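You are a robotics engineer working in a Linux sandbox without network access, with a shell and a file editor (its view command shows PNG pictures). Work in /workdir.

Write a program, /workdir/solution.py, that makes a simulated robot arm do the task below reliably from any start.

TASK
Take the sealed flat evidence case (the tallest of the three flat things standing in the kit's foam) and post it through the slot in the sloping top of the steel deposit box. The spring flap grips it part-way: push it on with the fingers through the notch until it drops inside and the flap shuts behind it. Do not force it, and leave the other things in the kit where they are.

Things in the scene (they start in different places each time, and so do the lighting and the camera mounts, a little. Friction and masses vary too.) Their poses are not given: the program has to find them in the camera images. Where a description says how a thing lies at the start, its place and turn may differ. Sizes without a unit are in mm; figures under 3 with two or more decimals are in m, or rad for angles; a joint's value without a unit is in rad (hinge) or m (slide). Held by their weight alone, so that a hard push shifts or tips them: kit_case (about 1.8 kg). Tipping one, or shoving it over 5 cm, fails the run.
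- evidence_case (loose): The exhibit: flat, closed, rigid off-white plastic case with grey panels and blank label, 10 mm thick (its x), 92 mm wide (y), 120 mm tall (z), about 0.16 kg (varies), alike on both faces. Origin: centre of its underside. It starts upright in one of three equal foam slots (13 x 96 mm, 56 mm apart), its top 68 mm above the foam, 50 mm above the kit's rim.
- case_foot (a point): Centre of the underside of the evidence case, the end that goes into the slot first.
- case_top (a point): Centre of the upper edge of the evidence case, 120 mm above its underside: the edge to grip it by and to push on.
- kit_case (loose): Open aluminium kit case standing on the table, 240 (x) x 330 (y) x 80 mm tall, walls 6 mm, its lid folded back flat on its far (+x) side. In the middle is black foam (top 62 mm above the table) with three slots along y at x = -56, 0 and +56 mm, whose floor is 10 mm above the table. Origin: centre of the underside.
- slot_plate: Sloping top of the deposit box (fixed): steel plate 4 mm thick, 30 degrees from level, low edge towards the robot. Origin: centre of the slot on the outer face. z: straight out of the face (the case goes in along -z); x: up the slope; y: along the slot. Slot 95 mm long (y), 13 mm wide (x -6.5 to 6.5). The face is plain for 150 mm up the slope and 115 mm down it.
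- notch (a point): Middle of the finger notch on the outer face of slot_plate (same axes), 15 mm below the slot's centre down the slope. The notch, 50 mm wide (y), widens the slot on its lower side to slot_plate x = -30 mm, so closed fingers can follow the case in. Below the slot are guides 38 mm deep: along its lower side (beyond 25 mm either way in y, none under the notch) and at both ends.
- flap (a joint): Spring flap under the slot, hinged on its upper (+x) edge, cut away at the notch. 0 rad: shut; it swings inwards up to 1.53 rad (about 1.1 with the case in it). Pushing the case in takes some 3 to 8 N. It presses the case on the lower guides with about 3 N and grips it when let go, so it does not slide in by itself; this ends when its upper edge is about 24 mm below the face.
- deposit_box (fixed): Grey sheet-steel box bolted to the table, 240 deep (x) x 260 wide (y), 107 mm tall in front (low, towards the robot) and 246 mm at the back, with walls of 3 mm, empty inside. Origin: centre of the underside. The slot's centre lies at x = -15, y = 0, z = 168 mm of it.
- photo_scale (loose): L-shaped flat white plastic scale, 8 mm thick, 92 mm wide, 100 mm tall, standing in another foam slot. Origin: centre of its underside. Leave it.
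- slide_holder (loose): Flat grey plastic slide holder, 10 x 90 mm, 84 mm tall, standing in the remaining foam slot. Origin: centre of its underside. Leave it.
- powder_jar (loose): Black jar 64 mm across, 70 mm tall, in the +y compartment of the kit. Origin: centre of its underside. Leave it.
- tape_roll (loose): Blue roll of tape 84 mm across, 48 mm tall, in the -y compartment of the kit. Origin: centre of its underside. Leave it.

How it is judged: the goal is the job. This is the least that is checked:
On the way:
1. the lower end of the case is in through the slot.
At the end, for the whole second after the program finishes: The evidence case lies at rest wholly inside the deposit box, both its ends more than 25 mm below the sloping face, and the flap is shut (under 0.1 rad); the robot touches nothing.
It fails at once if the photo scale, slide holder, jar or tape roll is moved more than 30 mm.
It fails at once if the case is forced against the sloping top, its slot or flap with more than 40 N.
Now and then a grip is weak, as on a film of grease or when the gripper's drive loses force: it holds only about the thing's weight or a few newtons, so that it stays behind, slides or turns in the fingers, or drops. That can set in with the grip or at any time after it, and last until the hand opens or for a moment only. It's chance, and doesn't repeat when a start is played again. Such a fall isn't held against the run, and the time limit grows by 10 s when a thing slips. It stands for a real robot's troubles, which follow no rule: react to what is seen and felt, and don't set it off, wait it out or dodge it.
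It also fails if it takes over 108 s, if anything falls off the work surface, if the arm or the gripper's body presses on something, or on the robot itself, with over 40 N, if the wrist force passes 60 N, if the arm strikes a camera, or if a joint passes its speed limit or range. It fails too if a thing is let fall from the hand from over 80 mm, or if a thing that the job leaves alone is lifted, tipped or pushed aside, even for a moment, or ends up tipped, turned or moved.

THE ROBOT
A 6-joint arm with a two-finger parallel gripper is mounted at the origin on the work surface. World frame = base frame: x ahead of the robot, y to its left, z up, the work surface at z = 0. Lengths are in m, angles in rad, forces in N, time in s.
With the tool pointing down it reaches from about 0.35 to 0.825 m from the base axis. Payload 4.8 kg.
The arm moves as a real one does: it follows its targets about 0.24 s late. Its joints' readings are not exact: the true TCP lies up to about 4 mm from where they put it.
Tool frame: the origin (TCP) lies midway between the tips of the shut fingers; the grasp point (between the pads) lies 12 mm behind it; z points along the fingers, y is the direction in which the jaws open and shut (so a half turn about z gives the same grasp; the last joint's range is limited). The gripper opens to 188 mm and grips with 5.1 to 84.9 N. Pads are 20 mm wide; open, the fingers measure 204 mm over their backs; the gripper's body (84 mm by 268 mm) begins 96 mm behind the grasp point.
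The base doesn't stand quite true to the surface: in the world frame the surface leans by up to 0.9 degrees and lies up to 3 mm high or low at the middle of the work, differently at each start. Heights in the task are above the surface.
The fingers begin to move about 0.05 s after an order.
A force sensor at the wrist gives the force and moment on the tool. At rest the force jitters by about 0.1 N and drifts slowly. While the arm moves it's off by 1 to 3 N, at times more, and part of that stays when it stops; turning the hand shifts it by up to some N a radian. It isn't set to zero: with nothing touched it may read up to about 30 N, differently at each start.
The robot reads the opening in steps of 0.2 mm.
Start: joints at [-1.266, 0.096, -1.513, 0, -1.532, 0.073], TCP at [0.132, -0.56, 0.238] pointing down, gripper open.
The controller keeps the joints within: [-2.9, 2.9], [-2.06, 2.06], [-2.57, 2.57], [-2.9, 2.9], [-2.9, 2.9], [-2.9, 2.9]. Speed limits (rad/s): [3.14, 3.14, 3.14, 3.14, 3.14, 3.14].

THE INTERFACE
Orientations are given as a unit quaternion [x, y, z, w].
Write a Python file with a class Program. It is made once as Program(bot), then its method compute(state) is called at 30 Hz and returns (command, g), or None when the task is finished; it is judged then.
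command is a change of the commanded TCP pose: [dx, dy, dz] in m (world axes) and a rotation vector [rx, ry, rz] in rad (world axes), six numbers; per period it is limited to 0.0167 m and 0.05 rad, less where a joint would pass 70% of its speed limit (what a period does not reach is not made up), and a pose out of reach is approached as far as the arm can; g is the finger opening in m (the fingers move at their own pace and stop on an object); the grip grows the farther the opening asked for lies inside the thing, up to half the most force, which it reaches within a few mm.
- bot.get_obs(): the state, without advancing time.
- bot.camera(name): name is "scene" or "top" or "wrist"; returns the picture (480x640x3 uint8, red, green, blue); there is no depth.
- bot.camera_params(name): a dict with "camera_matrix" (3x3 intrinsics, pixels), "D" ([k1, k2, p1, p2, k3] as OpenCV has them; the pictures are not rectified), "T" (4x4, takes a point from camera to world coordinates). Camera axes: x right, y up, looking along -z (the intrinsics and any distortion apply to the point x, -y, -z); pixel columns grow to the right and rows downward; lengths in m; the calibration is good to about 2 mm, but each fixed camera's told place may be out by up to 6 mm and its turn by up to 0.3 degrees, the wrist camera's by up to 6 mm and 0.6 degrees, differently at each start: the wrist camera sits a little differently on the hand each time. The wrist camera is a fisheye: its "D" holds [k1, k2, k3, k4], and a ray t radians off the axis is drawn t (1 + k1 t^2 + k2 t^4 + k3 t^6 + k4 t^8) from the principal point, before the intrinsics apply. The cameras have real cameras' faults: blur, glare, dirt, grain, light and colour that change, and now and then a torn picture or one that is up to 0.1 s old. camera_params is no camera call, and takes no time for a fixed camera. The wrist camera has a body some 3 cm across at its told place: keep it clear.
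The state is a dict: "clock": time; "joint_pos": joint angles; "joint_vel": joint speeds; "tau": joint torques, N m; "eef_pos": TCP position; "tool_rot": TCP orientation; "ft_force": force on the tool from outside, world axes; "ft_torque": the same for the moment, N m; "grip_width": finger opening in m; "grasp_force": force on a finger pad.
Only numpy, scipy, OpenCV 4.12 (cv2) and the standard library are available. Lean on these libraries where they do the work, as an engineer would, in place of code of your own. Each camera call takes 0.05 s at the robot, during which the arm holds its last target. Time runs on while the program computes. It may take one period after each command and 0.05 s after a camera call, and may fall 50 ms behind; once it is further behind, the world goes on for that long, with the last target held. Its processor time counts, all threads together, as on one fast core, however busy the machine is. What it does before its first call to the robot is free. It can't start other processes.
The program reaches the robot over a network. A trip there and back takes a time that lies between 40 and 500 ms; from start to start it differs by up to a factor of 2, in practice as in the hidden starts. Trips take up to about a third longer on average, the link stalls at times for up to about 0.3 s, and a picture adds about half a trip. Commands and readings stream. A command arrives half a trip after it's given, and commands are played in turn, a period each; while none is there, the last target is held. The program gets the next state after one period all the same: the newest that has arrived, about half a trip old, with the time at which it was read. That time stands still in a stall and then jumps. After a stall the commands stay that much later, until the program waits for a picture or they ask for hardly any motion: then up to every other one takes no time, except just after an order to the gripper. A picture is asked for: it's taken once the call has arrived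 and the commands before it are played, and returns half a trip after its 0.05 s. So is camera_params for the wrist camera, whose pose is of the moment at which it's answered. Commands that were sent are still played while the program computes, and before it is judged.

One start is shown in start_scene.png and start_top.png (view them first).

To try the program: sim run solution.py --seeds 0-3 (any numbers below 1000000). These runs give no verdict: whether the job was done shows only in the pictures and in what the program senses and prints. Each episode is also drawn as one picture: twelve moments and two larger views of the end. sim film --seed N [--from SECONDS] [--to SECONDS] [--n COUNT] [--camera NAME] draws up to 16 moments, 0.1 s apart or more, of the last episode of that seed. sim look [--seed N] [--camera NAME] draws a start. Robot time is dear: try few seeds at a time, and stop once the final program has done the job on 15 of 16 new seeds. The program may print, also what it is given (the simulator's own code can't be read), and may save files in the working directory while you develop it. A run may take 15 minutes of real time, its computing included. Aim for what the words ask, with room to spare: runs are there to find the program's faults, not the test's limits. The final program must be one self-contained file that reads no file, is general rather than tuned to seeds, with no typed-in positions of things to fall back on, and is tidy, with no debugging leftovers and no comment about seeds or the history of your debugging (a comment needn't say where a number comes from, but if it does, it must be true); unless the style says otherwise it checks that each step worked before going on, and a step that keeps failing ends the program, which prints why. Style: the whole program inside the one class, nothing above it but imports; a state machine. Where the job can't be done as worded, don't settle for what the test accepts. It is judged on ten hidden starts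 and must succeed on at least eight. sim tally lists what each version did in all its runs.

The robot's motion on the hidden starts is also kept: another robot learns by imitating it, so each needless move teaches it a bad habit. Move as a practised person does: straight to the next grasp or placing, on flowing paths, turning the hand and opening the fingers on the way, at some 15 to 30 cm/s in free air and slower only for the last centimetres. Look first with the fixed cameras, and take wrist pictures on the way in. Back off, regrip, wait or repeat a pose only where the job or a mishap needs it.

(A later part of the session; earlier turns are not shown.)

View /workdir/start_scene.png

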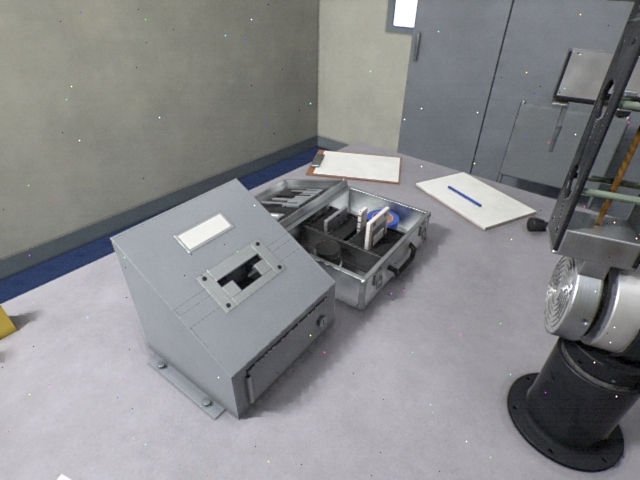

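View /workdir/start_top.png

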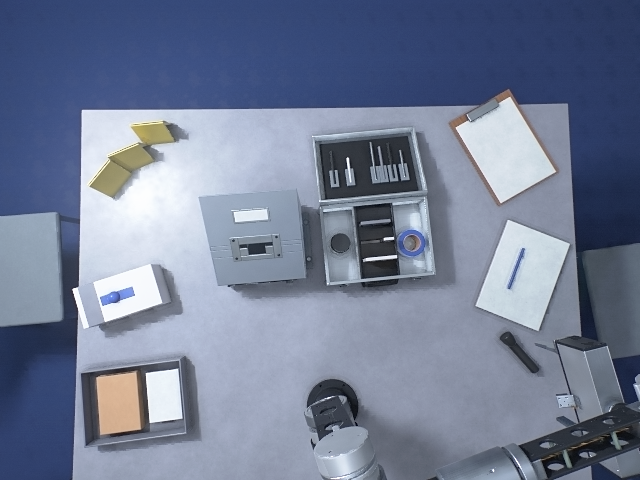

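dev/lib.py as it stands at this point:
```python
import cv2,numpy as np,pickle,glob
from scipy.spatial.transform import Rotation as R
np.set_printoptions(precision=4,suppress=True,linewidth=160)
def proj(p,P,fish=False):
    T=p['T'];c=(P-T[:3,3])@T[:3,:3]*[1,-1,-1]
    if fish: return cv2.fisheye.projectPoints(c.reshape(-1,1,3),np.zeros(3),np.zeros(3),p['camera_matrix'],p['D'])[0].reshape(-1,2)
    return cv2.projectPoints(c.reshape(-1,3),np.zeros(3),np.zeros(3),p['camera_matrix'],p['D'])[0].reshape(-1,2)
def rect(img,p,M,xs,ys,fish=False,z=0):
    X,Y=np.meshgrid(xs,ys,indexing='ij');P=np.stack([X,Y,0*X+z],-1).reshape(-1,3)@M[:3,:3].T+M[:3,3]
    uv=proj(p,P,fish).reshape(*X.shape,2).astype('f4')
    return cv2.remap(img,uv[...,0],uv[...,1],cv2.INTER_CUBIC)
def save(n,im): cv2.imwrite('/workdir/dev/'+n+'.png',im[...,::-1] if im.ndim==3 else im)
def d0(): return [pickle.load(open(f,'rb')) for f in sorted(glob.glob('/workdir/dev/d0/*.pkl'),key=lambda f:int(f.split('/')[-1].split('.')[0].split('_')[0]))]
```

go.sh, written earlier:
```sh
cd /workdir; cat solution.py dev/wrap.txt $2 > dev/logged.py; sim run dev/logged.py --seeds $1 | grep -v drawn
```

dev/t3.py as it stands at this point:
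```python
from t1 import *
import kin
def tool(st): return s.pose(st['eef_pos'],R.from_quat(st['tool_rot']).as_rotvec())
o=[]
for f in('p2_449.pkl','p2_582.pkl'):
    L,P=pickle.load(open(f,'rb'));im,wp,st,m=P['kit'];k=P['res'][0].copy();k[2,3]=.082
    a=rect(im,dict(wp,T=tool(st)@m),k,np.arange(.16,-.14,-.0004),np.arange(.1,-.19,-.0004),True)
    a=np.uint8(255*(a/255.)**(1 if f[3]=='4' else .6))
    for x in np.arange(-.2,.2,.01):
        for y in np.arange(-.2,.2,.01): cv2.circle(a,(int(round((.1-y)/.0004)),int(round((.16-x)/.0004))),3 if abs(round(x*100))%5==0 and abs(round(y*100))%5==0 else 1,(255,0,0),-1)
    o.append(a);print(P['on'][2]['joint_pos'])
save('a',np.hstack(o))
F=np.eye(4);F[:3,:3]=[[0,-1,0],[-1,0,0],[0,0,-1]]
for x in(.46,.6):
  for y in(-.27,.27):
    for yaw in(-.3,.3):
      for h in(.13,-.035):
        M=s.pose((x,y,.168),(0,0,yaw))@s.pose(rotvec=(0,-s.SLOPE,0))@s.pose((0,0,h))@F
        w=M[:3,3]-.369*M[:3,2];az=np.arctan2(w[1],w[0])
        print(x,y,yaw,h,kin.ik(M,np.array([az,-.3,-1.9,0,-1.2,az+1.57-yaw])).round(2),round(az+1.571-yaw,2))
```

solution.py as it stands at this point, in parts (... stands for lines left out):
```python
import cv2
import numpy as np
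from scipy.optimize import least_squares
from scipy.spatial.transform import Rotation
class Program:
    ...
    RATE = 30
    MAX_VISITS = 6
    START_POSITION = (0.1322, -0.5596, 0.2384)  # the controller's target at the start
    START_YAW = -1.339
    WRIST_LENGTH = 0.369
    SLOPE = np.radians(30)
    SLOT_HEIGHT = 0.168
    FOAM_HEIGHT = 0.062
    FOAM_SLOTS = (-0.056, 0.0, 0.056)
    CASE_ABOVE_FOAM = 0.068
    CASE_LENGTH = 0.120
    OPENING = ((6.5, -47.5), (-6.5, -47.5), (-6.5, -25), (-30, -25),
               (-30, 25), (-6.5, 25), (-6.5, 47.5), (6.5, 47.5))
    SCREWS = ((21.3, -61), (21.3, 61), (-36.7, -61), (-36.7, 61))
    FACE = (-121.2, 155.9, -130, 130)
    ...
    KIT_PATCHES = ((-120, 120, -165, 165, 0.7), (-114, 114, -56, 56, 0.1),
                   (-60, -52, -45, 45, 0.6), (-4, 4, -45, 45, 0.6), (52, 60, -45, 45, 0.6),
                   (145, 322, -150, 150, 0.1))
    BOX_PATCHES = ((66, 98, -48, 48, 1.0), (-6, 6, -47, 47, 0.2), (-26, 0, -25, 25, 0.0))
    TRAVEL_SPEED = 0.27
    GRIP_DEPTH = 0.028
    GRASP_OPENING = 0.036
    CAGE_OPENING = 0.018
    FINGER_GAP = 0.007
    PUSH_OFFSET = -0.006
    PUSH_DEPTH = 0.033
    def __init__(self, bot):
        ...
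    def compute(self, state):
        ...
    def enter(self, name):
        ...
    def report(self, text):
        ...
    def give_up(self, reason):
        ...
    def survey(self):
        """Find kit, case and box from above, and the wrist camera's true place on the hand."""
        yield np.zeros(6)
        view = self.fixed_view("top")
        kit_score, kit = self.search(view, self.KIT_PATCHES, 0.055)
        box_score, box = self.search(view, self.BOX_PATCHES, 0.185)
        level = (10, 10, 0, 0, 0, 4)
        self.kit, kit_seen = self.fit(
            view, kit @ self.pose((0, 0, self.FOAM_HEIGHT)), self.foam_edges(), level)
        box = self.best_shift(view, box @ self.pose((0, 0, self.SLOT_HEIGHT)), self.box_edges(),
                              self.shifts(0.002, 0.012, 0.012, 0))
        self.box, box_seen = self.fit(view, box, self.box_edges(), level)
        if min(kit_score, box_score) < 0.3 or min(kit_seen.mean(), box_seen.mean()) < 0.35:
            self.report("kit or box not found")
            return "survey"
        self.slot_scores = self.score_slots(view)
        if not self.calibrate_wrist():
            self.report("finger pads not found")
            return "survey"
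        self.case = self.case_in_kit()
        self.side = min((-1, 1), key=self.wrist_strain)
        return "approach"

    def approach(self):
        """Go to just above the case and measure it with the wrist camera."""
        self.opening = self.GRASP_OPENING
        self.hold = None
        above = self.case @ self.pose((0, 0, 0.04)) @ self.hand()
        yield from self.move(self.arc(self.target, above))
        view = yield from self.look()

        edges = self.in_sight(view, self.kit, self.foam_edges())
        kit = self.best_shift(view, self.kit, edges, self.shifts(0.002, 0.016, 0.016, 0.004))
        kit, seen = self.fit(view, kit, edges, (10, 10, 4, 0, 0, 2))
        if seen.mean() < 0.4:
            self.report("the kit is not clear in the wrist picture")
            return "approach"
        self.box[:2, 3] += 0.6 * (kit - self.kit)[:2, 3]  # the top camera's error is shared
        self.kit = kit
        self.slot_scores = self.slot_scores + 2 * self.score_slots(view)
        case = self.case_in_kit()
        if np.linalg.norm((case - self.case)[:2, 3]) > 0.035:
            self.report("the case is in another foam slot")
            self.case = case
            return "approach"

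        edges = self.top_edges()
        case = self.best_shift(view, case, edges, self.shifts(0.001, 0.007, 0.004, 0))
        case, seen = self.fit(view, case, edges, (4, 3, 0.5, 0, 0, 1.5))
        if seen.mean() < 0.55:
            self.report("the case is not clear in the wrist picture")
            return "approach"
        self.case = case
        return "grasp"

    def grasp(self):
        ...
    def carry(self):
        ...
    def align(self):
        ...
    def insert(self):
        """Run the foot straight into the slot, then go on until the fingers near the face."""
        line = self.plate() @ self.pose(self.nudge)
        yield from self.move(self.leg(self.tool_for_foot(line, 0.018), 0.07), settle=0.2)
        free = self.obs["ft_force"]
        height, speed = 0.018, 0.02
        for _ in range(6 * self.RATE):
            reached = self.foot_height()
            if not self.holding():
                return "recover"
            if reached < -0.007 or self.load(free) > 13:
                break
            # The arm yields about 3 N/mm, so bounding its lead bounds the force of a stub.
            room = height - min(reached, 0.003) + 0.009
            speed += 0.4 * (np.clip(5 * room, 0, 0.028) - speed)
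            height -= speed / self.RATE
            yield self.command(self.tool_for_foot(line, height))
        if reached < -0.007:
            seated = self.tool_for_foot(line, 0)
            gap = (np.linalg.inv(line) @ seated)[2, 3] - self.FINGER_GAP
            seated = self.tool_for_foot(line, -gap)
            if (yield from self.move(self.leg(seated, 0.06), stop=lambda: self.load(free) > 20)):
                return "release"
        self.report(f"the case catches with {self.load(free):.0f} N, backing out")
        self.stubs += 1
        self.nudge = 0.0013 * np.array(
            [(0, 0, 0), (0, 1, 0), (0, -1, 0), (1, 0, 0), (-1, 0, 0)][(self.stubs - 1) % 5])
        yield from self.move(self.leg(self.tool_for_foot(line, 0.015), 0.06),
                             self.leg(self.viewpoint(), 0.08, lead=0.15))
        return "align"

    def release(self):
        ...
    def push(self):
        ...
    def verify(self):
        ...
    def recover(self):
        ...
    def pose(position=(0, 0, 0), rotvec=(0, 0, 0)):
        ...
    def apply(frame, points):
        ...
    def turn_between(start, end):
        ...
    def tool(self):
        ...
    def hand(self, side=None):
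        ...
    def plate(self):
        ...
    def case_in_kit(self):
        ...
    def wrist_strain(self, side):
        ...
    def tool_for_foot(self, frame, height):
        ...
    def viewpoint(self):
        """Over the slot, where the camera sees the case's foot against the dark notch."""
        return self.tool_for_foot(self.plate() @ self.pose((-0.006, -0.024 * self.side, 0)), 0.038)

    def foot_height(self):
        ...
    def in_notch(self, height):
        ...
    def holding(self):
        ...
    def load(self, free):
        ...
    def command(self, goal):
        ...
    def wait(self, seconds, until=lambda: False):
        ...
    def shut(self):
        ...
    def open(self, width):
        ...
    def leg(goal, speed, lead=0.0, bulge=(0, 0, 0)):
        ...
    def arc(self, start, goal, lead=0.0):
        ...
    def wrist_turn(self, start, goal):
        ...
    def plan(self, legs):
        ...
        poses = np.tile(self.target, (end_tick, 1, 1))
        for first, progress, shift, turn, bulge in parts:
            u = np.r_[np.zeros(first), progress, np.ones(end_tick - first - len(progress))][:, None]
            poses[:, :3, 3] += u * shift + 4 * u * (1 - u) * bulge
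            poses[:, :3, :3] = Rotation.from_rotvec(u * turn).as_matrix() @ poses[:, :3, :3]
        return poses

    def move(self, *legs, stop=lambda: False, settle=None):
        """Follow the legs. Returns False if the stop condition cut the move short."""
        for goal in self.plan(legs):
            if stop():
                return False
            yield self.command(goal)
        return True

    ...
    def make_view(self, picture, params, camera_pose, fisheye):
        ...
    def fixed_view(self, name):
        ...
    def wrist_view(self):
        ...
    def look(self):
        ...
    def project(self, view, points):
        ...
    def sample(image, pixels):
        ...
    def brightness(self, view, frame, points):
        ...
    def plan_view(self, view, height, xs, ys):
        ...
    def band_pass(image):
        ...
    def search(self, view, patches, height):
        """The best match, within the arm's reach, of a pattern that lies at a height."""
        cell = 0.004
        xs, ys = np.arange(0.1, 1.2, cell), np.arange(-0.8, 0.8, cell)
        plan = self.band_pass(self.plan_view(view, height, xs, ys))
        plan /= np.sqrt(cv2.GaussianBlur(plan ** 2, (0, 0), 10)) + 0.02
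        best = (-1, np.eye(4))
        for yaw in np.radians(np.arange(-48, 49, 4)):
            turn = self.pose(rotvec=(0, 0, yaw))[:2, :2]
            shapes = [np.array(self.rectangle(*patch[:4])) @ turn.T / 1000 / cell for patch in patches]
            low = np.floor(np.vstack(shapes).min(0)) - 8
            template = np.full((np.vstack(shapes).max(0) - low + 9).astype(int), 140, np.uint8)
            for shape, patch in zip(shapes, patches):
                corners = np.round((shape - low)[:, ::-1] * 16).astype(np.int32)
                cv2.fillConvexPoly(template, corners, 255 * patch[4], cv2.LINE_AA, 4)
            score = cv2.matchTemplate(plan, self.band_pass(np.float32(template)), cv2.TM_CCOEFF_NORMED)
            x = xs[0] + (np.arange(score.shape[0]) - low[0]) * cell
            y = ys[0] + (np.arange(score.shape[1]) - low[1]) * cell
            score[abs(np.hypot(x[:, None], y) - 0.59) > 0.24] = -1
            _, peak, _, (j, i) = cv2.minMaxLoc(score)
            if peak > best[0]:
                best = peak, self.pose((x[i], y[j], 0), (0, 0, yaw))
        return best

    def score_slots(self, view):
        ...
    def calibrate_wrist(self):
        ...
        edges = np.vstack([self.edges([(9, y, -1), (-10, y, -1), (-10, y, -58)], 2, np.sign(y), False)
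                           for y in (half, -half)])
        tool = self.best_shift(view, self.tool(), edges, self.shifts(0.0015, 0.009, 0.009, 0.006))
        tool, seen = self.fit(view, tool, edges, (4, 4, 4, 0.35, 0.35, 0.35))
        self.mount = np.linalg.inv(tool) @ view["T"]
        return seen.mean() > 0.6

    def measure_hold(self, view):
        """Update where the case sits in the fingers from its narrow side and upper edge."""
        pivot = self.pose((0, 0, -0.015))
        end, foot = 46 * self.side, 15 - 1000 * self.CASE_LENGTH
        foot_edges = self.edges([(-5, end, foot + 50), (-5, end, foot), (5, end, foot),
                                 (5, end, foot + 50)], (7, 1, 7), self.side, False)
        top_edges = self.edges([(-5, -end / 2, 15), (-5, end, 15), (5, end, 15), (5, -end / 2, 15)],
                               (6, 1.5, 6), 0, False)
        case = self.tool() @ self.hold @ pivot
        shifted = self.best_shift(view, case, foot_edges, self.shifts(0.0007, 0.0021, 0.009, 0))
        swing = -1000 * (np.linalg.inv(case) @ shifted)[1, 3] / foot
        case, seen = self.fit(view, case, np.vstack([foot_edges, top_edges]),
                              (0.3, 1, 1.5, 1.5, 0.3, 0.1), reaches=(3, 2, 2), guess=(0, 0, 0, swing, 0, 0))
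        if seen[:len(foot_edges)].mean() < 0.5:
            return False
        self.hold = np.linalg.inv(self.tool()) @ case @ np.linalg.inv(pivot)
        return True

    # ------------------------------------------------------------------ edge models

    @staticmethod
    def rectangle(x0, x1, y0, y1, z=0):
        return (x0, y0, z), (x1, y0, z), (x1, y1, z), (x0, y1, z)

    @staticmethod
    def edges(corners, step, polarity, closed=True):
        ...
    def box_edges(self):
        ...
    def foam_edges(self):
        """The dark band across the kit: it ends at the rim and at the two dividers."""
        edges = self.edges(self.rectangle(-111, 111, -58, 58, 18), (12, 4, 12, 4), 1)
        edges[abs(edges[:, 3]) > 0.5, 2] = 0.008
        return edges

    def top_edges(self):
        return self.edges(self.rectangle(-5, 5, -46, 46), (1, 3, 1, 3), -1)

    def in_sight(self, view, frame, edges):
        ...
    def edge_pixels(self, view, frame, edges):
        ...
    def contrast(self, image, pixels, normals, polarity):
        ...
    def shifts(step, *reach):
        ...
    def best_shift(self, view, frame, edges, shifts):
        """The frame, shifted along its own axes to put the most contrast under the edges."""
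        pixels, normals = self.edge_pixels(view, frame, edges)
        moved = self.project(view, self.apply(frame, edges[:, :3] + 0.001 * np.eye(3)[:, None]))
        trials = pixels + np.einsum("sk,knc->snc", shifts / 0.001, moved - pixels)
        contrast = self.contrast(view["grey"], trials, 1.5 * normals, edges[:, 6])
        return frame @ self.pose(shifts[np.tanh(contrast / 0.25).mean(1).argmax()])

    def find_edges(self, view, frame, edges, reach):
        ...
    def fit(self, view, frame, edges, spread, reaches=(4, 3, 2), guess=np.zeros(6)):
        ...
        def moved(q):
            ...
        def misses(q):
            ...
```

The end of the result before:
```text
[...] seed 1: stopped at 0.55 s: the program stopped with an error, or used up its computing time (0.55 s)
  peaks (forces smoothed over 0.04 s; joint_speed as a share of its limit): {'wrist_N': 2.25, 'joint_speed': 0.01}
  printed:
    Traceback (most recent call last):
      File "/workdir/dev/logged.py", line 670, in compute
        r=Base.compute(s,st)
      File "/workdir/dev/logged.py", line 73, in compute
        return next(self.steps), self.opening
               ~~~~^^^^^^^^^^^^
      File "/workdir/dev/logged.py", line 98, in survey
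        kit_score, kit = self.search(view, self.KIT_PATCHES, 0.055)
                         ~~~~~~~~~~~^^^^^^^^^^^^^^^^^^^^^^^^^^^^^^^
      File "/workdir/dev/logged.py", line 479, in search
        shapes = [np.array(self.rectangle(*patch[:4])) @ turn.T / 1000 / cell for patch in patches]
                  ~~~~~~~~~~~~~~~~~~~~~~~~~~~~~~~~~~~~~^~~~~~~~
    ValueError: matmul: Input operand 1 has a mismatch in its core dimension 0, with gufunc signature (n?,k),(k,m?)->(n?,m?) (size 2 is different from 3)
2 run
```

```bash
cd /workdir; sed -i 's/np.array(self.rectangle(\*patch\[:4\])) @ turn.T/np.array(self.rectangle(*patch[:4]))[:, :2] @ turn.T/' solution.py; cd dev; cat > mock.py <<'E'
from lib import *
import sys,time;sys.path.insert(0,'..')
from solution import Program
def desc(M): return np.r_[M[:3,3]*1000,R.from_matrix(M[:3,:3]).as_euler('ZYX',degrees=True)].round(2)
for f in('p2_449.pkl','p2_582.pkl'):
    L,P=pickle.load(open(f,'rb'))
    class B:
        seq=['start','kit','off','off','off','off','off','off','off'];st=P['start'][2]
        def camera_params(s,n): return P['top'][1] if n=='top' else P['start'][1]
        def camera(s,n):
            if n=='top':return P['top'][0]
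            k=s.seq.pop(0);s.st=P[k][2];return P[k][0]
        def get_obs(s): return s.st
    b=B();p=Program(b);p.wrist_strain=lambda s:s;last=None;n=0
    while n<2000:
        st=dict(b.st,eef_pos=p.target[:3,3],tool_rot=R.from_matrix(p.target[:3,:3]).as_quat(),grip_width=max(p.opening,.0098 if p.state!='release' else 0),grasp_force=40,clock=n/30)
        t=time.time();r=p.compute(st);n+=1;t=time.time()-t
        if r is None:break
        assert np.linalg.norm(r[0][:3])<.0167 and np.linalg.norm(r[0][3:])<.05,(p.state,r)
        if p.state!=last or t>.03: print('%.2f'%(n/30),p.state,'%.3f'%t,desc(p.case)[:4] if p.case is not None else '',desc(p.box) if p.box is not None else '',desc(p.hold) if p.hold is not None else '');last=p.state
E
python3 mock.py
```

```text
0.03 survey 0.000   
0.07 approach 0.340 [449.5  251.52 130.    -6.12] [ 567.36 -205.83  168.      6.37    0.      0.  ] 
4.50 grasp 0.062 [445.42 250.99 138.54  -6.11] [ 564.97 -206.08  168.      6.37    0.      0.  ] 
5.67 carry 0.001 [445.42 250.99 138.54  -6.11] [ 564.97 -206.08  168.      6.37    0.      0.  ] [ -0.  -0. -28. -90.   0. 180.]
8.77 align 0.000 [445.42 250.99 138.54  -6.11] [ 564.97 -206.08  168.      6.37    0.      0.  ] [ -0.  -0. -28. -90.   0. 180.]
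 20.5 s, align: the case's foot is not clear in the wrist picture
9.23 align 0.070 [445.42 250.99 138.54  -6.11] [ 564.86 -205.03  169.56    6.27   -0.59    0.29] [ -0.  -0. -28. -90.   0. 180.]
 20.5 s, align: the case's foot is not clear in the wrist picture
10.10 align 0.078 [445.42 250.99 138.54  -6.11] [ 564.84 -205.04  169.45    6.31   -0.74    0.36] [ -0.  -0. -28. -90.   0. 180.]
 20.5 s, align: the case's foot is not clear in the wrist picture
10.97 align 0.079 [445.42 250.99 138.54  -6.11] [ 564.83 -205.03  169.42    6.33   -0.78    0.39] [ -0.  -0. -28. -90.   0. 180.]
 20.5 s, align: the case's foot is not clear in the wrist picture
11.83 align 0.076 [445.42 250.99 138.54  -6.11] [ 564.83 -205.03  169.41    6.33   -0.79    0.4 ] [ -0.  -0. -28. -90.   0. 180.]
 20.5 s, align: the case's foot is not clear in the wrist picture
12.70 align 0.086 [445.42 250.99 138.54  -6.11] [ 564.83 -205.03  169.41    6.34   -0.79    0.41] [ -0.  -0. -28. -90.   0. 180.]
 20.5 s, align: the case's foot is not clear in the wrist picture
13.57 align 0.080 [445.42 250.99 138.54  -6.11] [ 564.84 -205.03  169.4     6.33   -0.8     0.41] [ -0.  -0. -28. -90.   0. 180.]
 13.9 s, align: giving up, step 'align' keeps failing
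0.03 survey 0.000   
0.07 approach 0.316 [ 523.69 -137.63  130.      4.78] [509.21 256.69 168.    -2.76   0.     0.  ] 
3.37 grasp 0.067 [ 531.29 -150.98  134.65    4.98] [512.55 251.14 168.    -2.76   0.     0.  ] 
4.63 carry 0.002 [ 531.29 -150.98  134.65    4.98] [512.55 251.14 168.    -2.76   0.     0.  ] [  0.   0. -28. -90.   0. 180.]
7.73 align 0.000 [ 531.29 -150.98  134.65    4.98] [512.55 251.14 168.    -2.76   0.     0.  ] [  0.   0. -28. -90.   0. 180.]
 20.3 s, align: the case's foot is not clear in the wrist picture
8.20 align 0.083 [ 531.29 -150.98  134.65    4.98] [515.43 250.47 169.14  -2.78   0.66   0.27] [  0.   0. -28. -90.   0. 180.]
 20.3 s, align: the case's foot is not clear in the wrist picture
9.07 align 0.083 [ 531.29 -150.98  134.65    4.98] [515.21 250.53 169.84  -2.74   1.06   0.39] [  0.   0. -28. -90.   0. 180.]
 20.3 s, align: the case's foot is not clear in the wrist picture
9.93 align 0.082 [ 531.29 -150.98  134.65    4.98] [515.18 250.53 170.07  -2.72   1.21   0.45] [  0.   0. -28. -90.   0. 180.]
 20.3 s, align: the case's foot is not clear in the wrist picture
10.80 align 0.078 [ 531.29 -150.98  134.65    4.98] [515.16 250.53 170.17  -2.71   1.28   0.47] [  0.   0. -28. -90.   0. 180.]
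 20.3 s, align: the case's foot is not clear in the wrist picture
11.67 align 0.080 [ 531.29 -150.98  134.65    4.98] [515.15 250.52 170.21  -2.71   1.31   0.48] [  0.   0. -28. -90.   0. 180.]
 20.3 s, align: the case's foot is not clear in the wrist picture
12.53 align 0.078 [ 531.29 -150.98  134.65    4.98] [515.14 250.53 170.26  -2.69   1.33   0.49] [  0.   0. -28. -90.   0. 180.]
 12.9 s, align: giving up, step 'align' keeps failing
```

```bash
cd /workdir; sed -i 's/self.rectangle(-111, 111, -58, 58, 18)/self.rectangle(-112.3, 112.3, -58.5, 58.5, 18)/' solution.py; cd dev; cat > t4.py <<'E'
from lib import *
import sys;sys.path.insert(0,'..')
from solution import Program
def desc(M): return np.r_[M[:3,3]*1000,R.from_matrix(M[:3,:3]).as_euler('ZYX',degrees=True)].round(2)
def draw(s,im,v,frame,e,box,f=4,seen=None):
    x0,y0,x1,y1=box
    o=cv2.resize(im[y0:y1,x0:x1],None,fx=f,fy=f,interpolation=cv2.INTER_CUBIC)
    o=np.uint8(np.clip(o*(230/max(np.percentile(o,98),50)),0,255))
    px,n=s.edge_pixels(v,frame,e)
    for i,p in enumerate(px):
        c=((p-[x0,y0]+.5)*f-.5)
        cv2.circle(o,tuple(np.int32(c*16)),20,(0,255,0) if seen is None or seen[i] else (255,0,0),-1,16,4)
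    return o
if __name__=='__main__':
  rows=[]
  for f,dep in(('p2_449.pkl',.0245),('p2_582.pkl',.0206)):
    L,P=pickle.load(open(f,'rb'));o=[]
    for k in('lift','notch','off'):
        s=Program(None);im,wp,s.obs,s.mount=P[k];s.hold=np.linalg.inv(s.pose((0,0,-dep))@s.hand())
        fit=s.fit;rec=[]
        def ff(*a,**k): r=fit(*a,**k);rec.append((a,k,r));return r
        s.fit=ff
        v=s.make_view(im,wp,s.tool()@s.mount,True);print(s.measure_hold(v),desc(s.hold),rec[0][1]['guess'][3])
        o.append(draw(s,im,v,rec[0][2][0],rec[0][0][2],(300,170,360,290),6,rec[0][2][1]))
    rows.append(np.hstack(o))
  save('a',np.hstack(rows))
E
python3 t4.py
```

View /workdir/dev/a.png

```text
True [  -0.1     0.1   -24.24  -90.01   -0.02 -178.03] 0.04000000000000035
True [  -0.15   -0.36  -23.87  -90.01   -0.14 -178.17] 0.0333333333333331
False [ -0.    0.  -24.5 -90.    0.  180. ] 0.08666666666666664
True [  -0.22   -0.39  -20.62  -90.     -0.04 -175.72] 0.07333333333333292
True [  -0.17   -0.31  -21.02  -90.01   -0.21 -176.16] 0.0666666666666662
False [ -0.    0.  -20.6 -90.    0.  180. ] 0.0866666666666661
```

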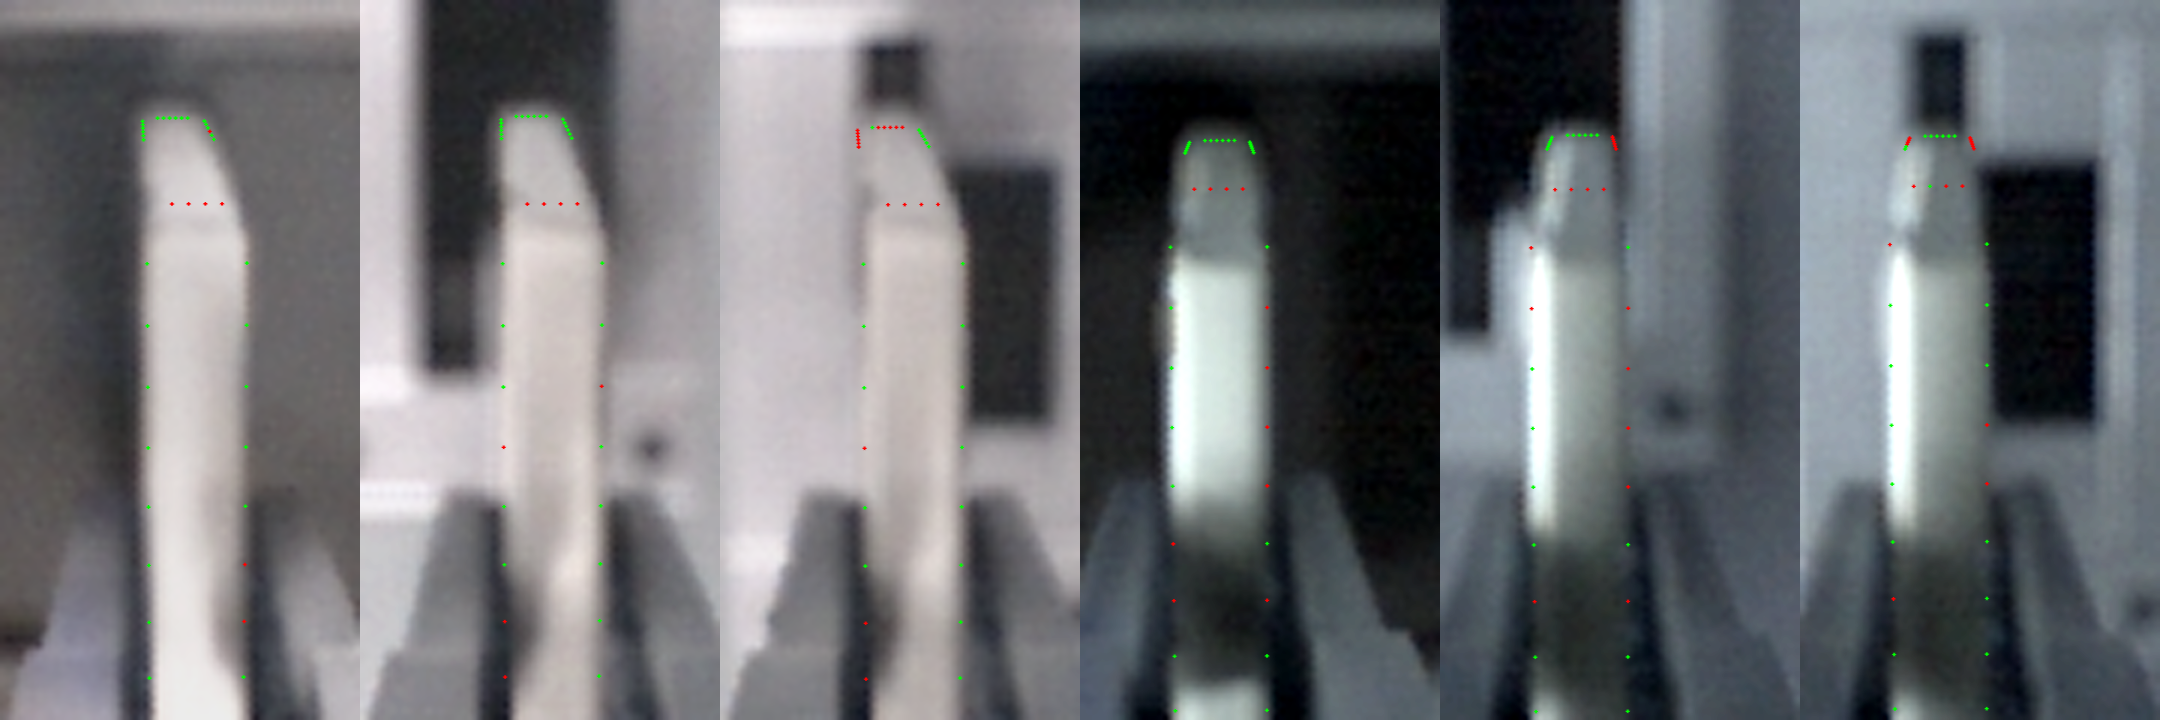

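```bash
cd /workdir; python3 - <<'E'
s=open('solution.py').read()
a=s.index('    def measure_hold');b=s.index('    # ------------------------------------------------------------------ edge models')
s=s[:a]+'''    def measure_hold(self, view):
        """Update where the case sits in the fingers from its narrow side and upper edge."""
        end, foot = 46 * self.side, -1000 * self.CASE_LENGTH
        foot_edges = self.edges([(-5, end, foot + 45), (-5, end, foot), (5, end, foot),
                                 (5, end, foot + 45)], (8, 0.7, 8), self.side, False)
        corner_edges = self.edges([(-5, end), (5, end)], 1, self.side, False)
        long_edges = np.vstack([self.edges([(x, end), (x, -end / 2)], 8, 0, False) for x in (-5, 5)])
        case = self.tool() @ self.hold
        by_foot = self.best_shift(view, case, foot_edges, self.shifts(0.0007, 0.0014, 0.012, 0))
        by_corner = self.best_shift(view, by_foot, corner_edges, self.shifts(0.0005, 0, 0.009, 0))
        foot_y, corner_y = ((np.linalg.inv(case) @ frame)[1, 3] for frame in (by_foot, by_corner))
        case, seen = self.fit(view, case, np.vstack([foot_edges, corner_edges, long_edges]),
                              (0.25, 3, 1, 1.2, 0.3, 0.1), reaches=(2, 2),
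                              guess=(0, corner_y, 0, (foot_y - corner_y) / self.CASE_LENGTH, 0, 0))
        if seen[:len(foot_edges)].mean() < 0.55:
            return False
        self.hold = np.linalg.inv(self.tool()) @ case
        return True

'''+s[b:]
s=s.replace('''        return frame @ self.pose(shifts[np.tanh(contrast / 0.25).mean(1).argmax()])''','''        distance = (shifts ** 2).sum(1)
        scores = np.tanh(contrast / 0.25).mean(1) - 0.08 * distance / distance.max()
        return frame @ self.pose(shifts[scores.argmax()])''')
s=s.replace('(-0.006, -0.024 * self.side, 0)','(-0.007, -0.026 * self.side, 0)').replace(', settle=0.2','').replace(', settle=None','')
open('solution.py','w').write(s)
E
cd dev; python3 t4.py; sh go.sh 0-1
```

```text
True [   2.32    0.07  -24.32  -90.01   -0.12 -176.92] 0.07500000000000007
True [  -2.93   -0.16  -24.31  -90.01    0.   -179.57] 0.004166666666666671
True [  -2.91   -0.15  -24.34  -90.02    0.24 -179.49] 0.012500000000000474
True [  -8.15   -0.33  -20.75  -90.01    0.23 -179.6 ] 0.0
True [  -7.93   -0.32  -20.8   -90.01    0.12 -179.91] -0.004166666666667133
True [  -7.95   -0.41  -20.82  -90.02    0.15 -179.74] 0.012500000000000474
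seed 0: ran (23.69 s, 0.09 s of it while the program computed)
  peaks (forces smoothed over 0.04 s; joint_speed as a share of its limit): {'wrist_N': 7.69, 'joint_speed': 0.31}
  printed:
    LOG 001_7155
     22.2 s, verify: done
seed 1: ran (22.34 s, 0.16 s of it while the program computed)
  peaks (forces smoothed over 0.04 s; joint_speed as a share of its limit): {'wrist_N': 5.47, 'joint_speed': 0.33}
  printed:
    LOG 000_7156
     20.9 s, verify: done
2 run
```

```bash
cd /workdir; ls -t pics | head -3; cd dev; cat > an.py <<'E'
from t4 import *
s=Program(None)
def load(n): return pickle.load(open(glob.glob('/workdir/dev/runs/%03d_*.pkl'%int(n))[0],'rb'))
def tool(st): return s.pose(st['eef_pos'],R.from_quat(st['tool_rot']).as_rotvec())
def trace(n,step=3,states=('insert','release','push','verify')):
    L,P,F=load(n);f0=None;last=None
    for i,l in enumerate(L):
        st=l['st']
        if l['state']!=last: print('--',l['state'],'%.2f'%st['clock'],desc(l['hold']) if l['hold'] is not None else '');last=l['state']
        if l['state'] in states and i%step==0:
            Pi=np.linalg.inv(l['plate']);H=l['hold']@s.pose((0,0,-.12)) if l['hold'] is not None and l['state']=='insert' else np.eye(4)
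            f=Pi[:3,:3]@st['ft_force']
            if f0 is None:f0=f
            print('%.2f'%st['clock'],((Pi@l['target']@H)[:3,3]*1e3).round(1),((Pi@tool(st)@H)[:3,3]*1e3).round(1),(f-f0).round(1),'%.1f %.0f'%(st['grip_width']*1e3,st['grasp_force']))
def sheet(n):
    L,P,F=load(n);o=[]
    for i,p in enumerate(P):
        if p['cam']!='wrist' or p['snap']['state']=='survey':continue
        v=s.make_view(p['im'],p['params'],p['T'],True);box=(245,125,405,335)
        im=cv2.resize(p['im'][box[1]:box[3],box[0]:box[2]],None,fx=2.5,fy=2.5,interpolation=cv2.INTER_CUBIC)
        im=np.uint8(np.clip(im*(230/max(np.percentile(im,98),50)),0,255))
        for j,f0,e,f1,seen in F:
            if j==i:
                for q,k in zip(s.edge_pixels(v,f1,e)[0],seen): cv2.circle(im,tuple(np.int32(((q-box[:2]+.5)*2.5-.5)*16)),14,(0,255,0) if k else (255,0,0),-1,16,4)
        cv2.putText(im,'%s %s'%(n,p['snap']['state']),(2,14),0,.5,(255,255,0));o.append(im)
    return o
def sheets(ns,w=6):
    o=sum([sheet(n) for n in ns],[]);o+=[o[0]*0]*(-len(o)%w)
    save('a',np.vstack([np.hstack(o[i:i+w]) for i in range(0,len(o),w)]))
if __name__=='__main__':
    if sys.argv[1]=='t': trace(sys.argv[2])
    else: sheets(sys.argv[2:])
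E
python3 an.py t 1; python3 an.py s 0 1; cp ../pics/$(ls -t ../pics | grep _0.png | head -1) b.png
```

View /workdir/dev/a.png

View /workdir/dev/b.png

```text
film_19_1.png
film_19_0.png
film_17_1.png
-- survey 0.00 
-- approach 0.00 
-- grasp 5.80 
-- carry 8.12 [  0.   0. -28.  90.   0. 180.]
-- align 11.43 [  0.   0. -28.  90.   0. 180.]
-- insert 11.88 [ -0.49   0.19 -27.97  90.     0.14 177.19]
11.88 [ -7.6 -29.3  36.7] [-14.3 -26.6  39. ] [0. 0. 0.] 9.7 42
12.54 [ -7.1 -27.4  35.4] [ -7.9 -29.1  36.8] [0.3 1.  0.1] 9.7 42
12.65 [ -5.7 -22.   32. ] [ -7.8 -29.2  36.8] [0.5 1.1 0.2] 9.7 42
12.73 [ -4.1 -15.7  28. ] [ -7.7 -29.2  36.8] [0.1 1.1 0.2] 9.7 42
12.84 [-2.4 -9.4 24. ] [ -7.7 -29.3  36.8] [0.5 1.  0.2] 9.7 42
12.95 [-0.9 -3.4 20.2] [ -7.7 -29.2  36.7] [0.2 1.  0.2] 9.7 42
13.04 [-0.1 -0.3 18.2] [ -7.5 -28.8  36.4] [0.7 0.8 0.5] 9.7 42
13.14 [-0.   0.  17.2] [ -7.  -27.4  35.1] [ 0.3 -0.1  0.5] 9.7 42
13.25 [-0.   0.  14.6] [ -5.1 -22.6  32.3] [0.2 0.8 0.2] 9.7 42
13.35 [-0.   0.  11.9] [ -2.8 -16.9  29.1] [0.9 0.7 0.2] 9.7 42
13.45 [-0.   0.   9.1] [ -0.5 -11.   25.7] [0.6 1.8 0.8] 9.7 42
13.55 [-0.   0.   6.3] [ 0.9 -6.2 22.9] [0.4 1.5 0.3] 9.7 42
13.65 [-0.   0.   3.5] [ 0.9 -2.7 20. ] [-0.   0.9 -0.1] 9.7 42
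13.74 [-0.   0.   0.7] [ 0.8 -1.1 17.6] [0.5 1.  0.2] 9.7 42
13.85 [-0.   0.  -2.1] [ 0.4 -0.4 14.6] [0.3 1.  0.4] 9.7 42
13.95 [-0.  -0.  -4.1] [ 0.2 -0.2 11.9] [-0.3  1.1  0.8] 9.7 42
14.05 [-0.  -0.  -5.3] [ 0.1 -0.1  9.1] [0.1 1.4 0.3] 9.7 42
14.14 [-0.   0.  -5.8] [ 0.  -0.1  6.5] [ 0.3  1.2 -0.3] 9.7 42
14.24 [-0.  0. -6.] [-0.  -0.   3.7] [0.3 0.9 0.2] 9.7 42
14.34 [ 0.  -0.  -6.3] [-0.1 -0.   1. ] [0.3 0.8 0.2] 9.7 42
14.44 [-0.  -0.  -7.3] [ 0.2 -0.3 -0.8] [-0.   1.4  3.4] 9.7 42
14.53 [-0.   0.  -8.8] [ 0.1 -0.6 -2.4] [0.4 1.5 4.1] 9.7 42
14.65 [ -0.    0.  -10.4] [-0.3 -1.1 -4. ] [-0.6  0.5  3.8] 9.7 42
14.74 [ -0.    0.  -11.8] [-0.2 -1.  -4.7] [-0.7  0.5  3.9] 9.7 42
14.84 [ -0.   0. -13.] [-0.4 -0.9 -5.5] [-1.1  0.2  3.9] 9.7 42
14.95 [ -0.   -0.  -13.9] [-0.6 -0.6 -6.4] [-1.3  0.2  3.8] 9.7 42
15.05 [ -0.    0.  -14.5] [-0.8 -0.3 -7.7] [-1.3  0.1  4.2] 9.7 42
15.14 [ -0.    0.  -17.5] [-1.  -0.2 -9. ] [-2.1  0.7  3.8] 9.7 42
15.25 [ -0.    0.  -23.1] [ -0.9   0.1 -10.5] [-1.7  0.6  3.5] 9.7 43
15.35 [ -0.   0. -29.] [ -0.8   0.3 -11.9] [-2.   0.2  3. ] 9.7 43
15.44 [ -0.    0.  -34.9] [ -0.7   0.4 -12.9] [-2.1  0.6  3. ] 9.7 43
15.55 [ -0.   -0.  -40.8] [ -0.5   0.4 -13.9] [-2.5  0.3  2.7] 9.7 43
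15.65 [ -0.   -0.  -46.7] [ -0.4   0.4 -15.9] [-1.8  0.3  2.2] 9.7 43
15.75 [ -0.    0.  -52.6] [ -0.4   0.3 -19.6] [-1.6  0.2  0.9] 9.7 43
15.85 [ -0.    0.  -58.5] [ -0.9   0.5 -24.6] [-2.6  1.   1.1] 9.7 43
15.94 [ -0.    0.  -64.4] [ -0.8   0.4 -29.5] [-2.7  1.3  0.6] 9.7 43
16.05 [  0.   -0.  -70.3] [ -0.5   0.5 -35.5] [-2.8  0.9  1.1] 9.7 43
16.14 [  0.   -0.  -76.2] [ -0.4   0.8 -40.7] [-2.5  2.   0.9] 9.7 43
16.24 [  0.    0.  -81.9] [ -0.2   1.2 -46.6] [-2.6  2.5  1.4] 9.7 43
16.34 [  0.    0.  -84.8] [ -0.    1.5 -52.5] [-2.7  2.4  1.4] 9.7 43
-- release 16.44 [ -0.49   0.19 -27.97  90.     0.14 177.19]
16.44 [-0.3  1.9  7. ] [ 0.3  3.6 33.5] [-3.5  2.3  1.7] 9.7 42
16.55 [-0.3  1.9  7. ] [ 0.5  4.  27. ] [-3.1  3.4  1.5] 9.7 42
16.64 [-0.3  1.9  7. ] [ 0.7  4.4 21.5] [-2.8  3.4  1.6] 9.7 42
16.74 [-0.3  1.9  7.1] [ 0.6  4.7 15.9] [-2.6  5.1  1.9] 9.7 42
16.85 [-0.3  1.7  9.5] [ 0.7  4.7 11.2] [-1.6  4.1 -0.1] 10.8 1
16.95 [-0.6  1.3 17.4] [2.  1.9 9.5] [0.3 1.  0.8] 17.1 1
17.05 [-0.9  0.8 27.7] [1.9 1.5 8.6] [1.5 0.7 1.6] 17.9 0
17.15 [-1.3  0.4 37.7] [1.8 1.4 8.2] [1.2 0.8 2.1] 17.9 0
17.24 [-1.5  0.1 43.8] [1.5 1.5 8. ] [1.6 0.9 2.1] 17.9 0
17.35 [-1.5  0.  44.9] [0.3 1.7 7.4] [1.8 0.5 0.5] 17.9 0
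17.44 [-1.5  0.  44.9] [-1.   1.1 10.4] [0.6 0.3 0.4] 17.9 0
17.54 [-1.5  0.  44.9] [-1.   0.8 18.2] [1.1 1.5 0.7] 17.9 0
17.64 [-1.5  0.  44.9] [-0.8  0.5 27.5] [1.7 1.5 0.9] 17.9 0
17.75 [-1.5  0.  44.9] [-0.7  0.2 36.1] [1.  1.1 2.2] 17.9 0
17.84 [-1.5  0.  44.9] [-0.9  0.1 40.5] [1.5 1.3 2. ] 17.9 0
17.94 [-1.5  0.  44.9] [-1.2  0.1 42.9] [1.5 1.1 2. ] 14.1 0
-- push 18.05 
18.05 [-1.5  0.  44.9] [-1.5  0.1 44. ] [1.6 0.8 1.9] 1.7 0
18.14 [-2.3  0.  44. ] [-1.6  0.  44.5] [1.6 0.8 2. ] 0.4 0
18.24 [-4.5  0.  41.5] [-1.6  0.  44.7] [1.2 0.7 1.5] 0.4 0
18.34 [-5.9  0.  38.4] [-1.6  0.  44.9] [1.4 0.6 1.6] 0.4 0
18.44 [-6.   0.  33.5] [-1.6  0.  44.9] [1.5 0.8 1.5] 0.4 0
18.55 [-6.   0.  28.1] [-1.7  0.  44.9] [1.6 0.8 1.8] 0.4 0
18.65 [-6.   0.  22.6] [-2.4  0.3 44.5] [1.3 1.1 1.4] 0.4 0
18.75 [-6.   0.  17.1] [-4.3  0.9 43.1] [1.1 0.9 1.8] 0.4 0
18.85 [-6.   0.  11.7] [-5.   0.3 41.5] [1.2 1.2 1.6] 0.4 0
18.94 [-6.   0.   6.2] [-4.6 -0.6 39.8] [2.1 0.6 2.3] 0.4 0
19.03 [-6.   0.   0.7] [-5.  -0.4 35.4] [1.1 0.9 2. ] 0.4 0
19.14 [-6.   0.  -4.7] [-5.5 -0.3 29.3] [0.9 0.5 2.1] 0.4 0
19.24 [ -6.    0.  -10.2] [-5.8 -0.2 23.5] [0.7 1.3 2.4] 0.4 0
19.34 [ -6.    0.  -15.7] [-5.9 -0.1 17.8] [0.6 0.6 1.1] 0.4 0
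19.44 [ -6.    0.  -21.2] [-6.  -0.1 12.2] [1.1 1.2 1.6] 0.4 0
19.54 [ -6.    0.  -26.6] [-6.  -0.   6.7] [1.6 0.7 2. ] 0.4 0
19.64 [ -6.    0.  -31.3] [-6.  -0.   1.2] [1.4 1.6 1.9] 0.4 0
19.74 [ -6.   0. -33.] [-6.  -0.  -4.3] [0.9 0.8 2.2] 0.4 0
19.85 [ -6.   0. -33.] [ -6.   -0.  -10.3] [0.6 0.5 1.6] 0.4 0
19.94 [ -6.   0. -33.] [ -6.   -0.  -15.3] [1.  0.7 1.9] 0.4 0
20.04 [ -6.   0. -33.] [ -6.   -0.  -20.7] [1.1 0.9 2. ] 0.4 0
-- verify 20.15 
20.15 [ -6.   0. -33.] [ -6.2   0.  -26.1] [1.7 0.3 1.7] 0.4 0
20.25 [ -6.    0.  -31.2] [ -6.2   0.1 -29.5] [1.1 0.8 1.5] 0.4 0
20.34 [ -6.    0.  -23.8] [ -6.    0.2 -31.2] [1.5 0.5 1.6] 0.4 0
20.45 [ -6.    0.  -10.9] [ -6.    0.1 -32.1] [1.4 0.8 1.7] 0.4 0
20.54 [-6.   0.   3.8] [ -6.    0.1 -32.5] [1.6 0.6 1.8] 0.4 0
20.65 [-6.   0.  18.5] [ -6.    0.1 -32.6] [1.5 0.8 1.6] 0.4 0
20.75 [-6.   0.  33.2] [ -6.    0.1 -32.6] [1.7 0.7 1.6] 0.4 0
20.85 [-6.   0.  47.9] [ -6.3   1.7 -30.2] [1.3 0.5 1.2] 0.4 0
20.95 [-6.   0.  60.8] [ -5.3   3.8 -21.9] [1.1 1.4 1.5] 0.4 0
21.05 [-6.   0.  68.2] [ -6.2   2.8 -10. ] [0.9 0.9 1.9] 0.4 0
21.14 [-6.  0. 70.] [-7.8  2.4  1.9] [1.7 1.7 1.7] 0.4 0
21.24 [-6.  0. 70.] [-8.1  1.8 16.2] [2.2 0.6 1.3] 0.4 0
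21.34 [-6.  0. 70.] [-6.9  0.8 31.5] [1.8 0.5 2. ] 0.4 0
21.44 [-6.  0. 70.] [-6.2  0.2 45.7] [1.  1.1 2.9] 0.4 0
21.55 [-6.  0. 70.] [-6.2 -0.6 57.6] [0.7 1.8 2.9] 0.4 0
21.64 [-6.  0. 70.] [-7.  -1.6 63.8] [1.6 1.7 1.8] 0.4 0
```

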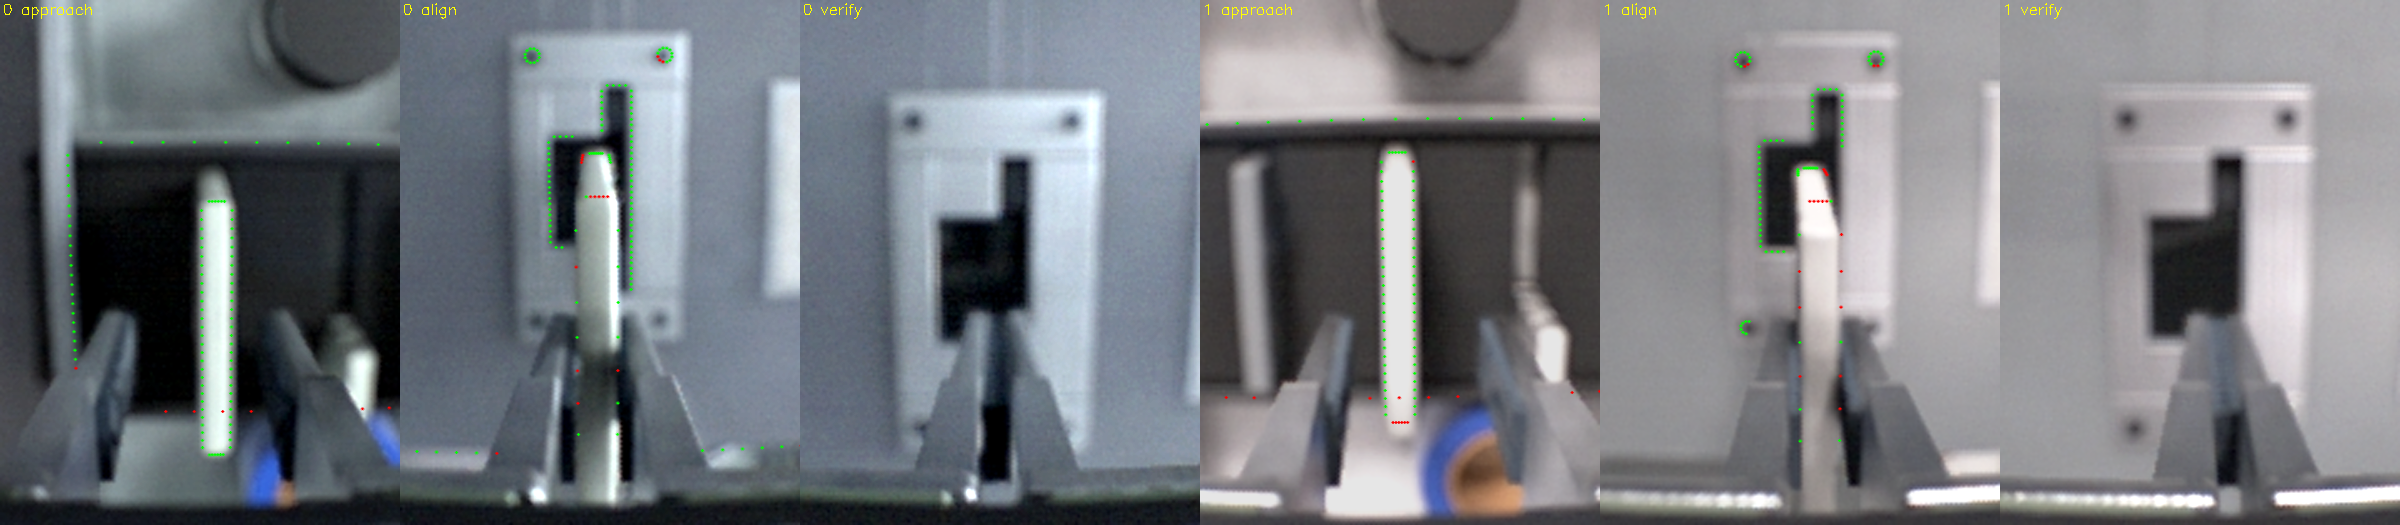

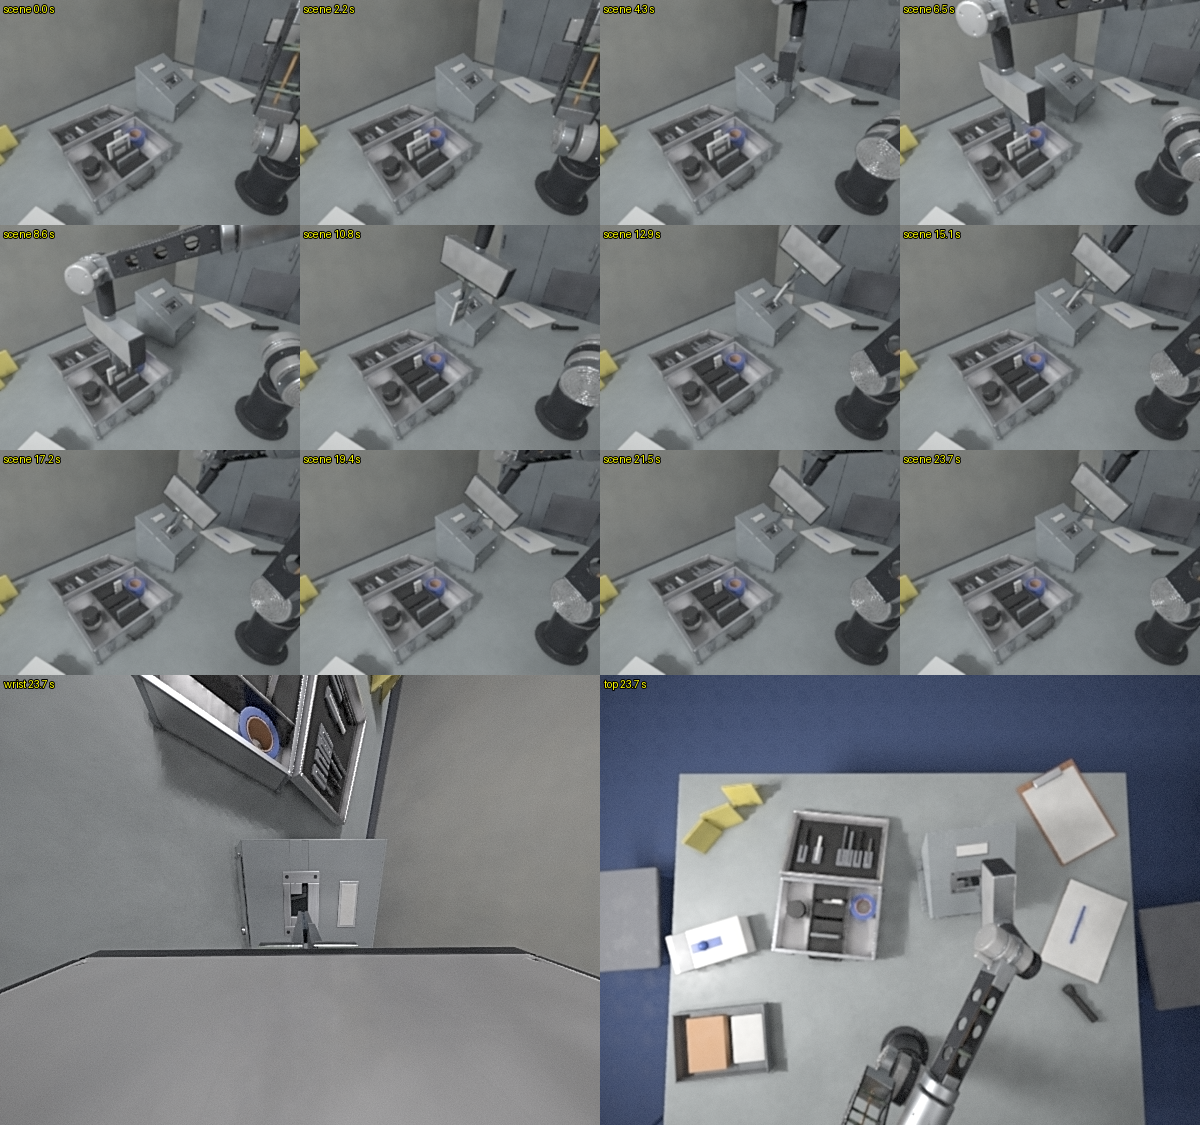

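```bash
cd /workdir; python3 - <<'E'
s=open('solution.py').read()
s=s.replace('''        self.side = min((-1, 1), key=self.wrist_strain)
''','''        if self.wrist_strain(self.side) > 2.6:
            self.side = min((-1, 1), key=self.wrist_strain)
''')
s=s.replace('''        edges = self.in_sight(view, self.kit, self.foam_edges())
''','''        edges = self.in_sight(view, self.kit, self.foam_edges())
        edges = edges[self.side * edges[:, 1] > -0.055]  # the far divider shows its lit flank
''')
s=s.replace('''self.shifts(0.001, 0.007, 0.004, 0))
        case, seen = self.fit(view, case, edges, (4, 3, 0.5, 0, 0, 1.5))''','''self.shifts(0.001, 0.007, 0.002, 0))
        case, seen = self.fit(view, case, edges, (4, 0.7, 0, 0, 0, 1.5), reaches=(3, 2))''')
s=s.replace('''        return self.edges(self.rectangle(-5, 5, -46, 46), (1, 3, 1, 3), -1)
''','''        """The case's upper edge, without the near end, which merges with the narrow side."""
        end = 46 * self.side
        return np.vstack([self.edges([(-5, end), (-5, -end)], 3, self.side * -1, False),
                          self.edges([(5, end), (5, -end)], 3, self.side, False),
                          self.edges([(-5, -end), (5, -end)], 1, 0, False)])
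''')
s=s.replace("corner_edges = self.edges([(-5, end), (5, end)], 1, self.side, False)","corner_edges = self.edges([(-5, end), (5, end)], 1, 0, False)")
s=s.replace("(0.25, 3, 1, 1.2, 0.3, 0.1)","(0.25, 2.5, 1, 0.7, 0.3, 0.1)")
open('solution.py','w').write(s)
E
cd dev; cat > re.py.txt <<'E'
E
rm re.py.txt; cat > replay.py <<'E'
from an import *
import io,contextlib
def replay(n):
    L,P,F=load(n);out=[];fits=[]
    for i,p in enumerate(P):
        st=p['snap']['state']
        if p['cam']!='wrist' or st not in('approach','align','verify'):continue
        q=Program(None);q.__dict__.update({k:(v.copy() if hasattr(v,'copy') else v) for k,v in p['snap'].items()})
        v=q.make_view(p['im'],p['params'],p['T'],True)
        def look():
            return v
            yield
        def move(*a,**k):
            return True
            yield
        q.look=look;q.move=move;fit=q.fit;seen=[]
        def ff(view,frame,e,*a,**k): r=fit(view,frame,e,*a,**k);fits.append((i,frame,e,r[0],r[1]));seen.append(round(float(r[1].mean()),2));return r
        q.fit=ff;k0=q.kit.copy();b0=q.box.copy();g=getattr(q,st)()
        try:
            while 1:next(g)
        except StopIteration as e: r=e.value
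        if st=='approach':print(n,q.side,r,seen,'kit',desc(np.linalg.inv(k0)@q.kit)[:4],'case',desc(np.linalg.inv(q.kit)@q.case)[:4],q.slot_scores.round(2))
        if st=='align':print('     ',r,seen,'box',desc(np.linalg.inv(b0)@q.box),'hold',desc(q.hold@np.linalg.inv(np.linalg.inv(q.hand())))[:3],desc(q.hand()@q.hold)[3:])
    return L,P,fits
if __name__=='__main__':
    import an
    res={n:replay(n) for n in sys.argv[1:]};an.load=lambda n:res[n];an.sheets(sys.argv[1:])
E
python3 replay.py 0 1
```

```text
0 1 grasp [0.96, 1.0] kit [  5.33 -10.07   0.81  -0.32] case [-54.99  -0.98  68.     0.37] [3.3  0.59 1.09]
      insert [0.96, 0.61] box [ 1.3  -2.39  1.79  0.3   0.59  0.29] hold [ -1.06   0.02 -27.96] [ 0.    0.13 -0.05]
 20.9 s, verify: done
1 1 grasp [0.97, 1.0] kit [-4.93  0.25  6.49  0.4 ] case [ 0.21 -0.02 68.   -0.09] [1.66 2.83 0.93]
      insert [0.87, 0.78] box [ 0.27 -2.87  2.01  0.16 -0.33  0.24] hold [ -8.3    0.12 -28.31] [0.   0.06 0.94]
 22.2 s, verify: done
```

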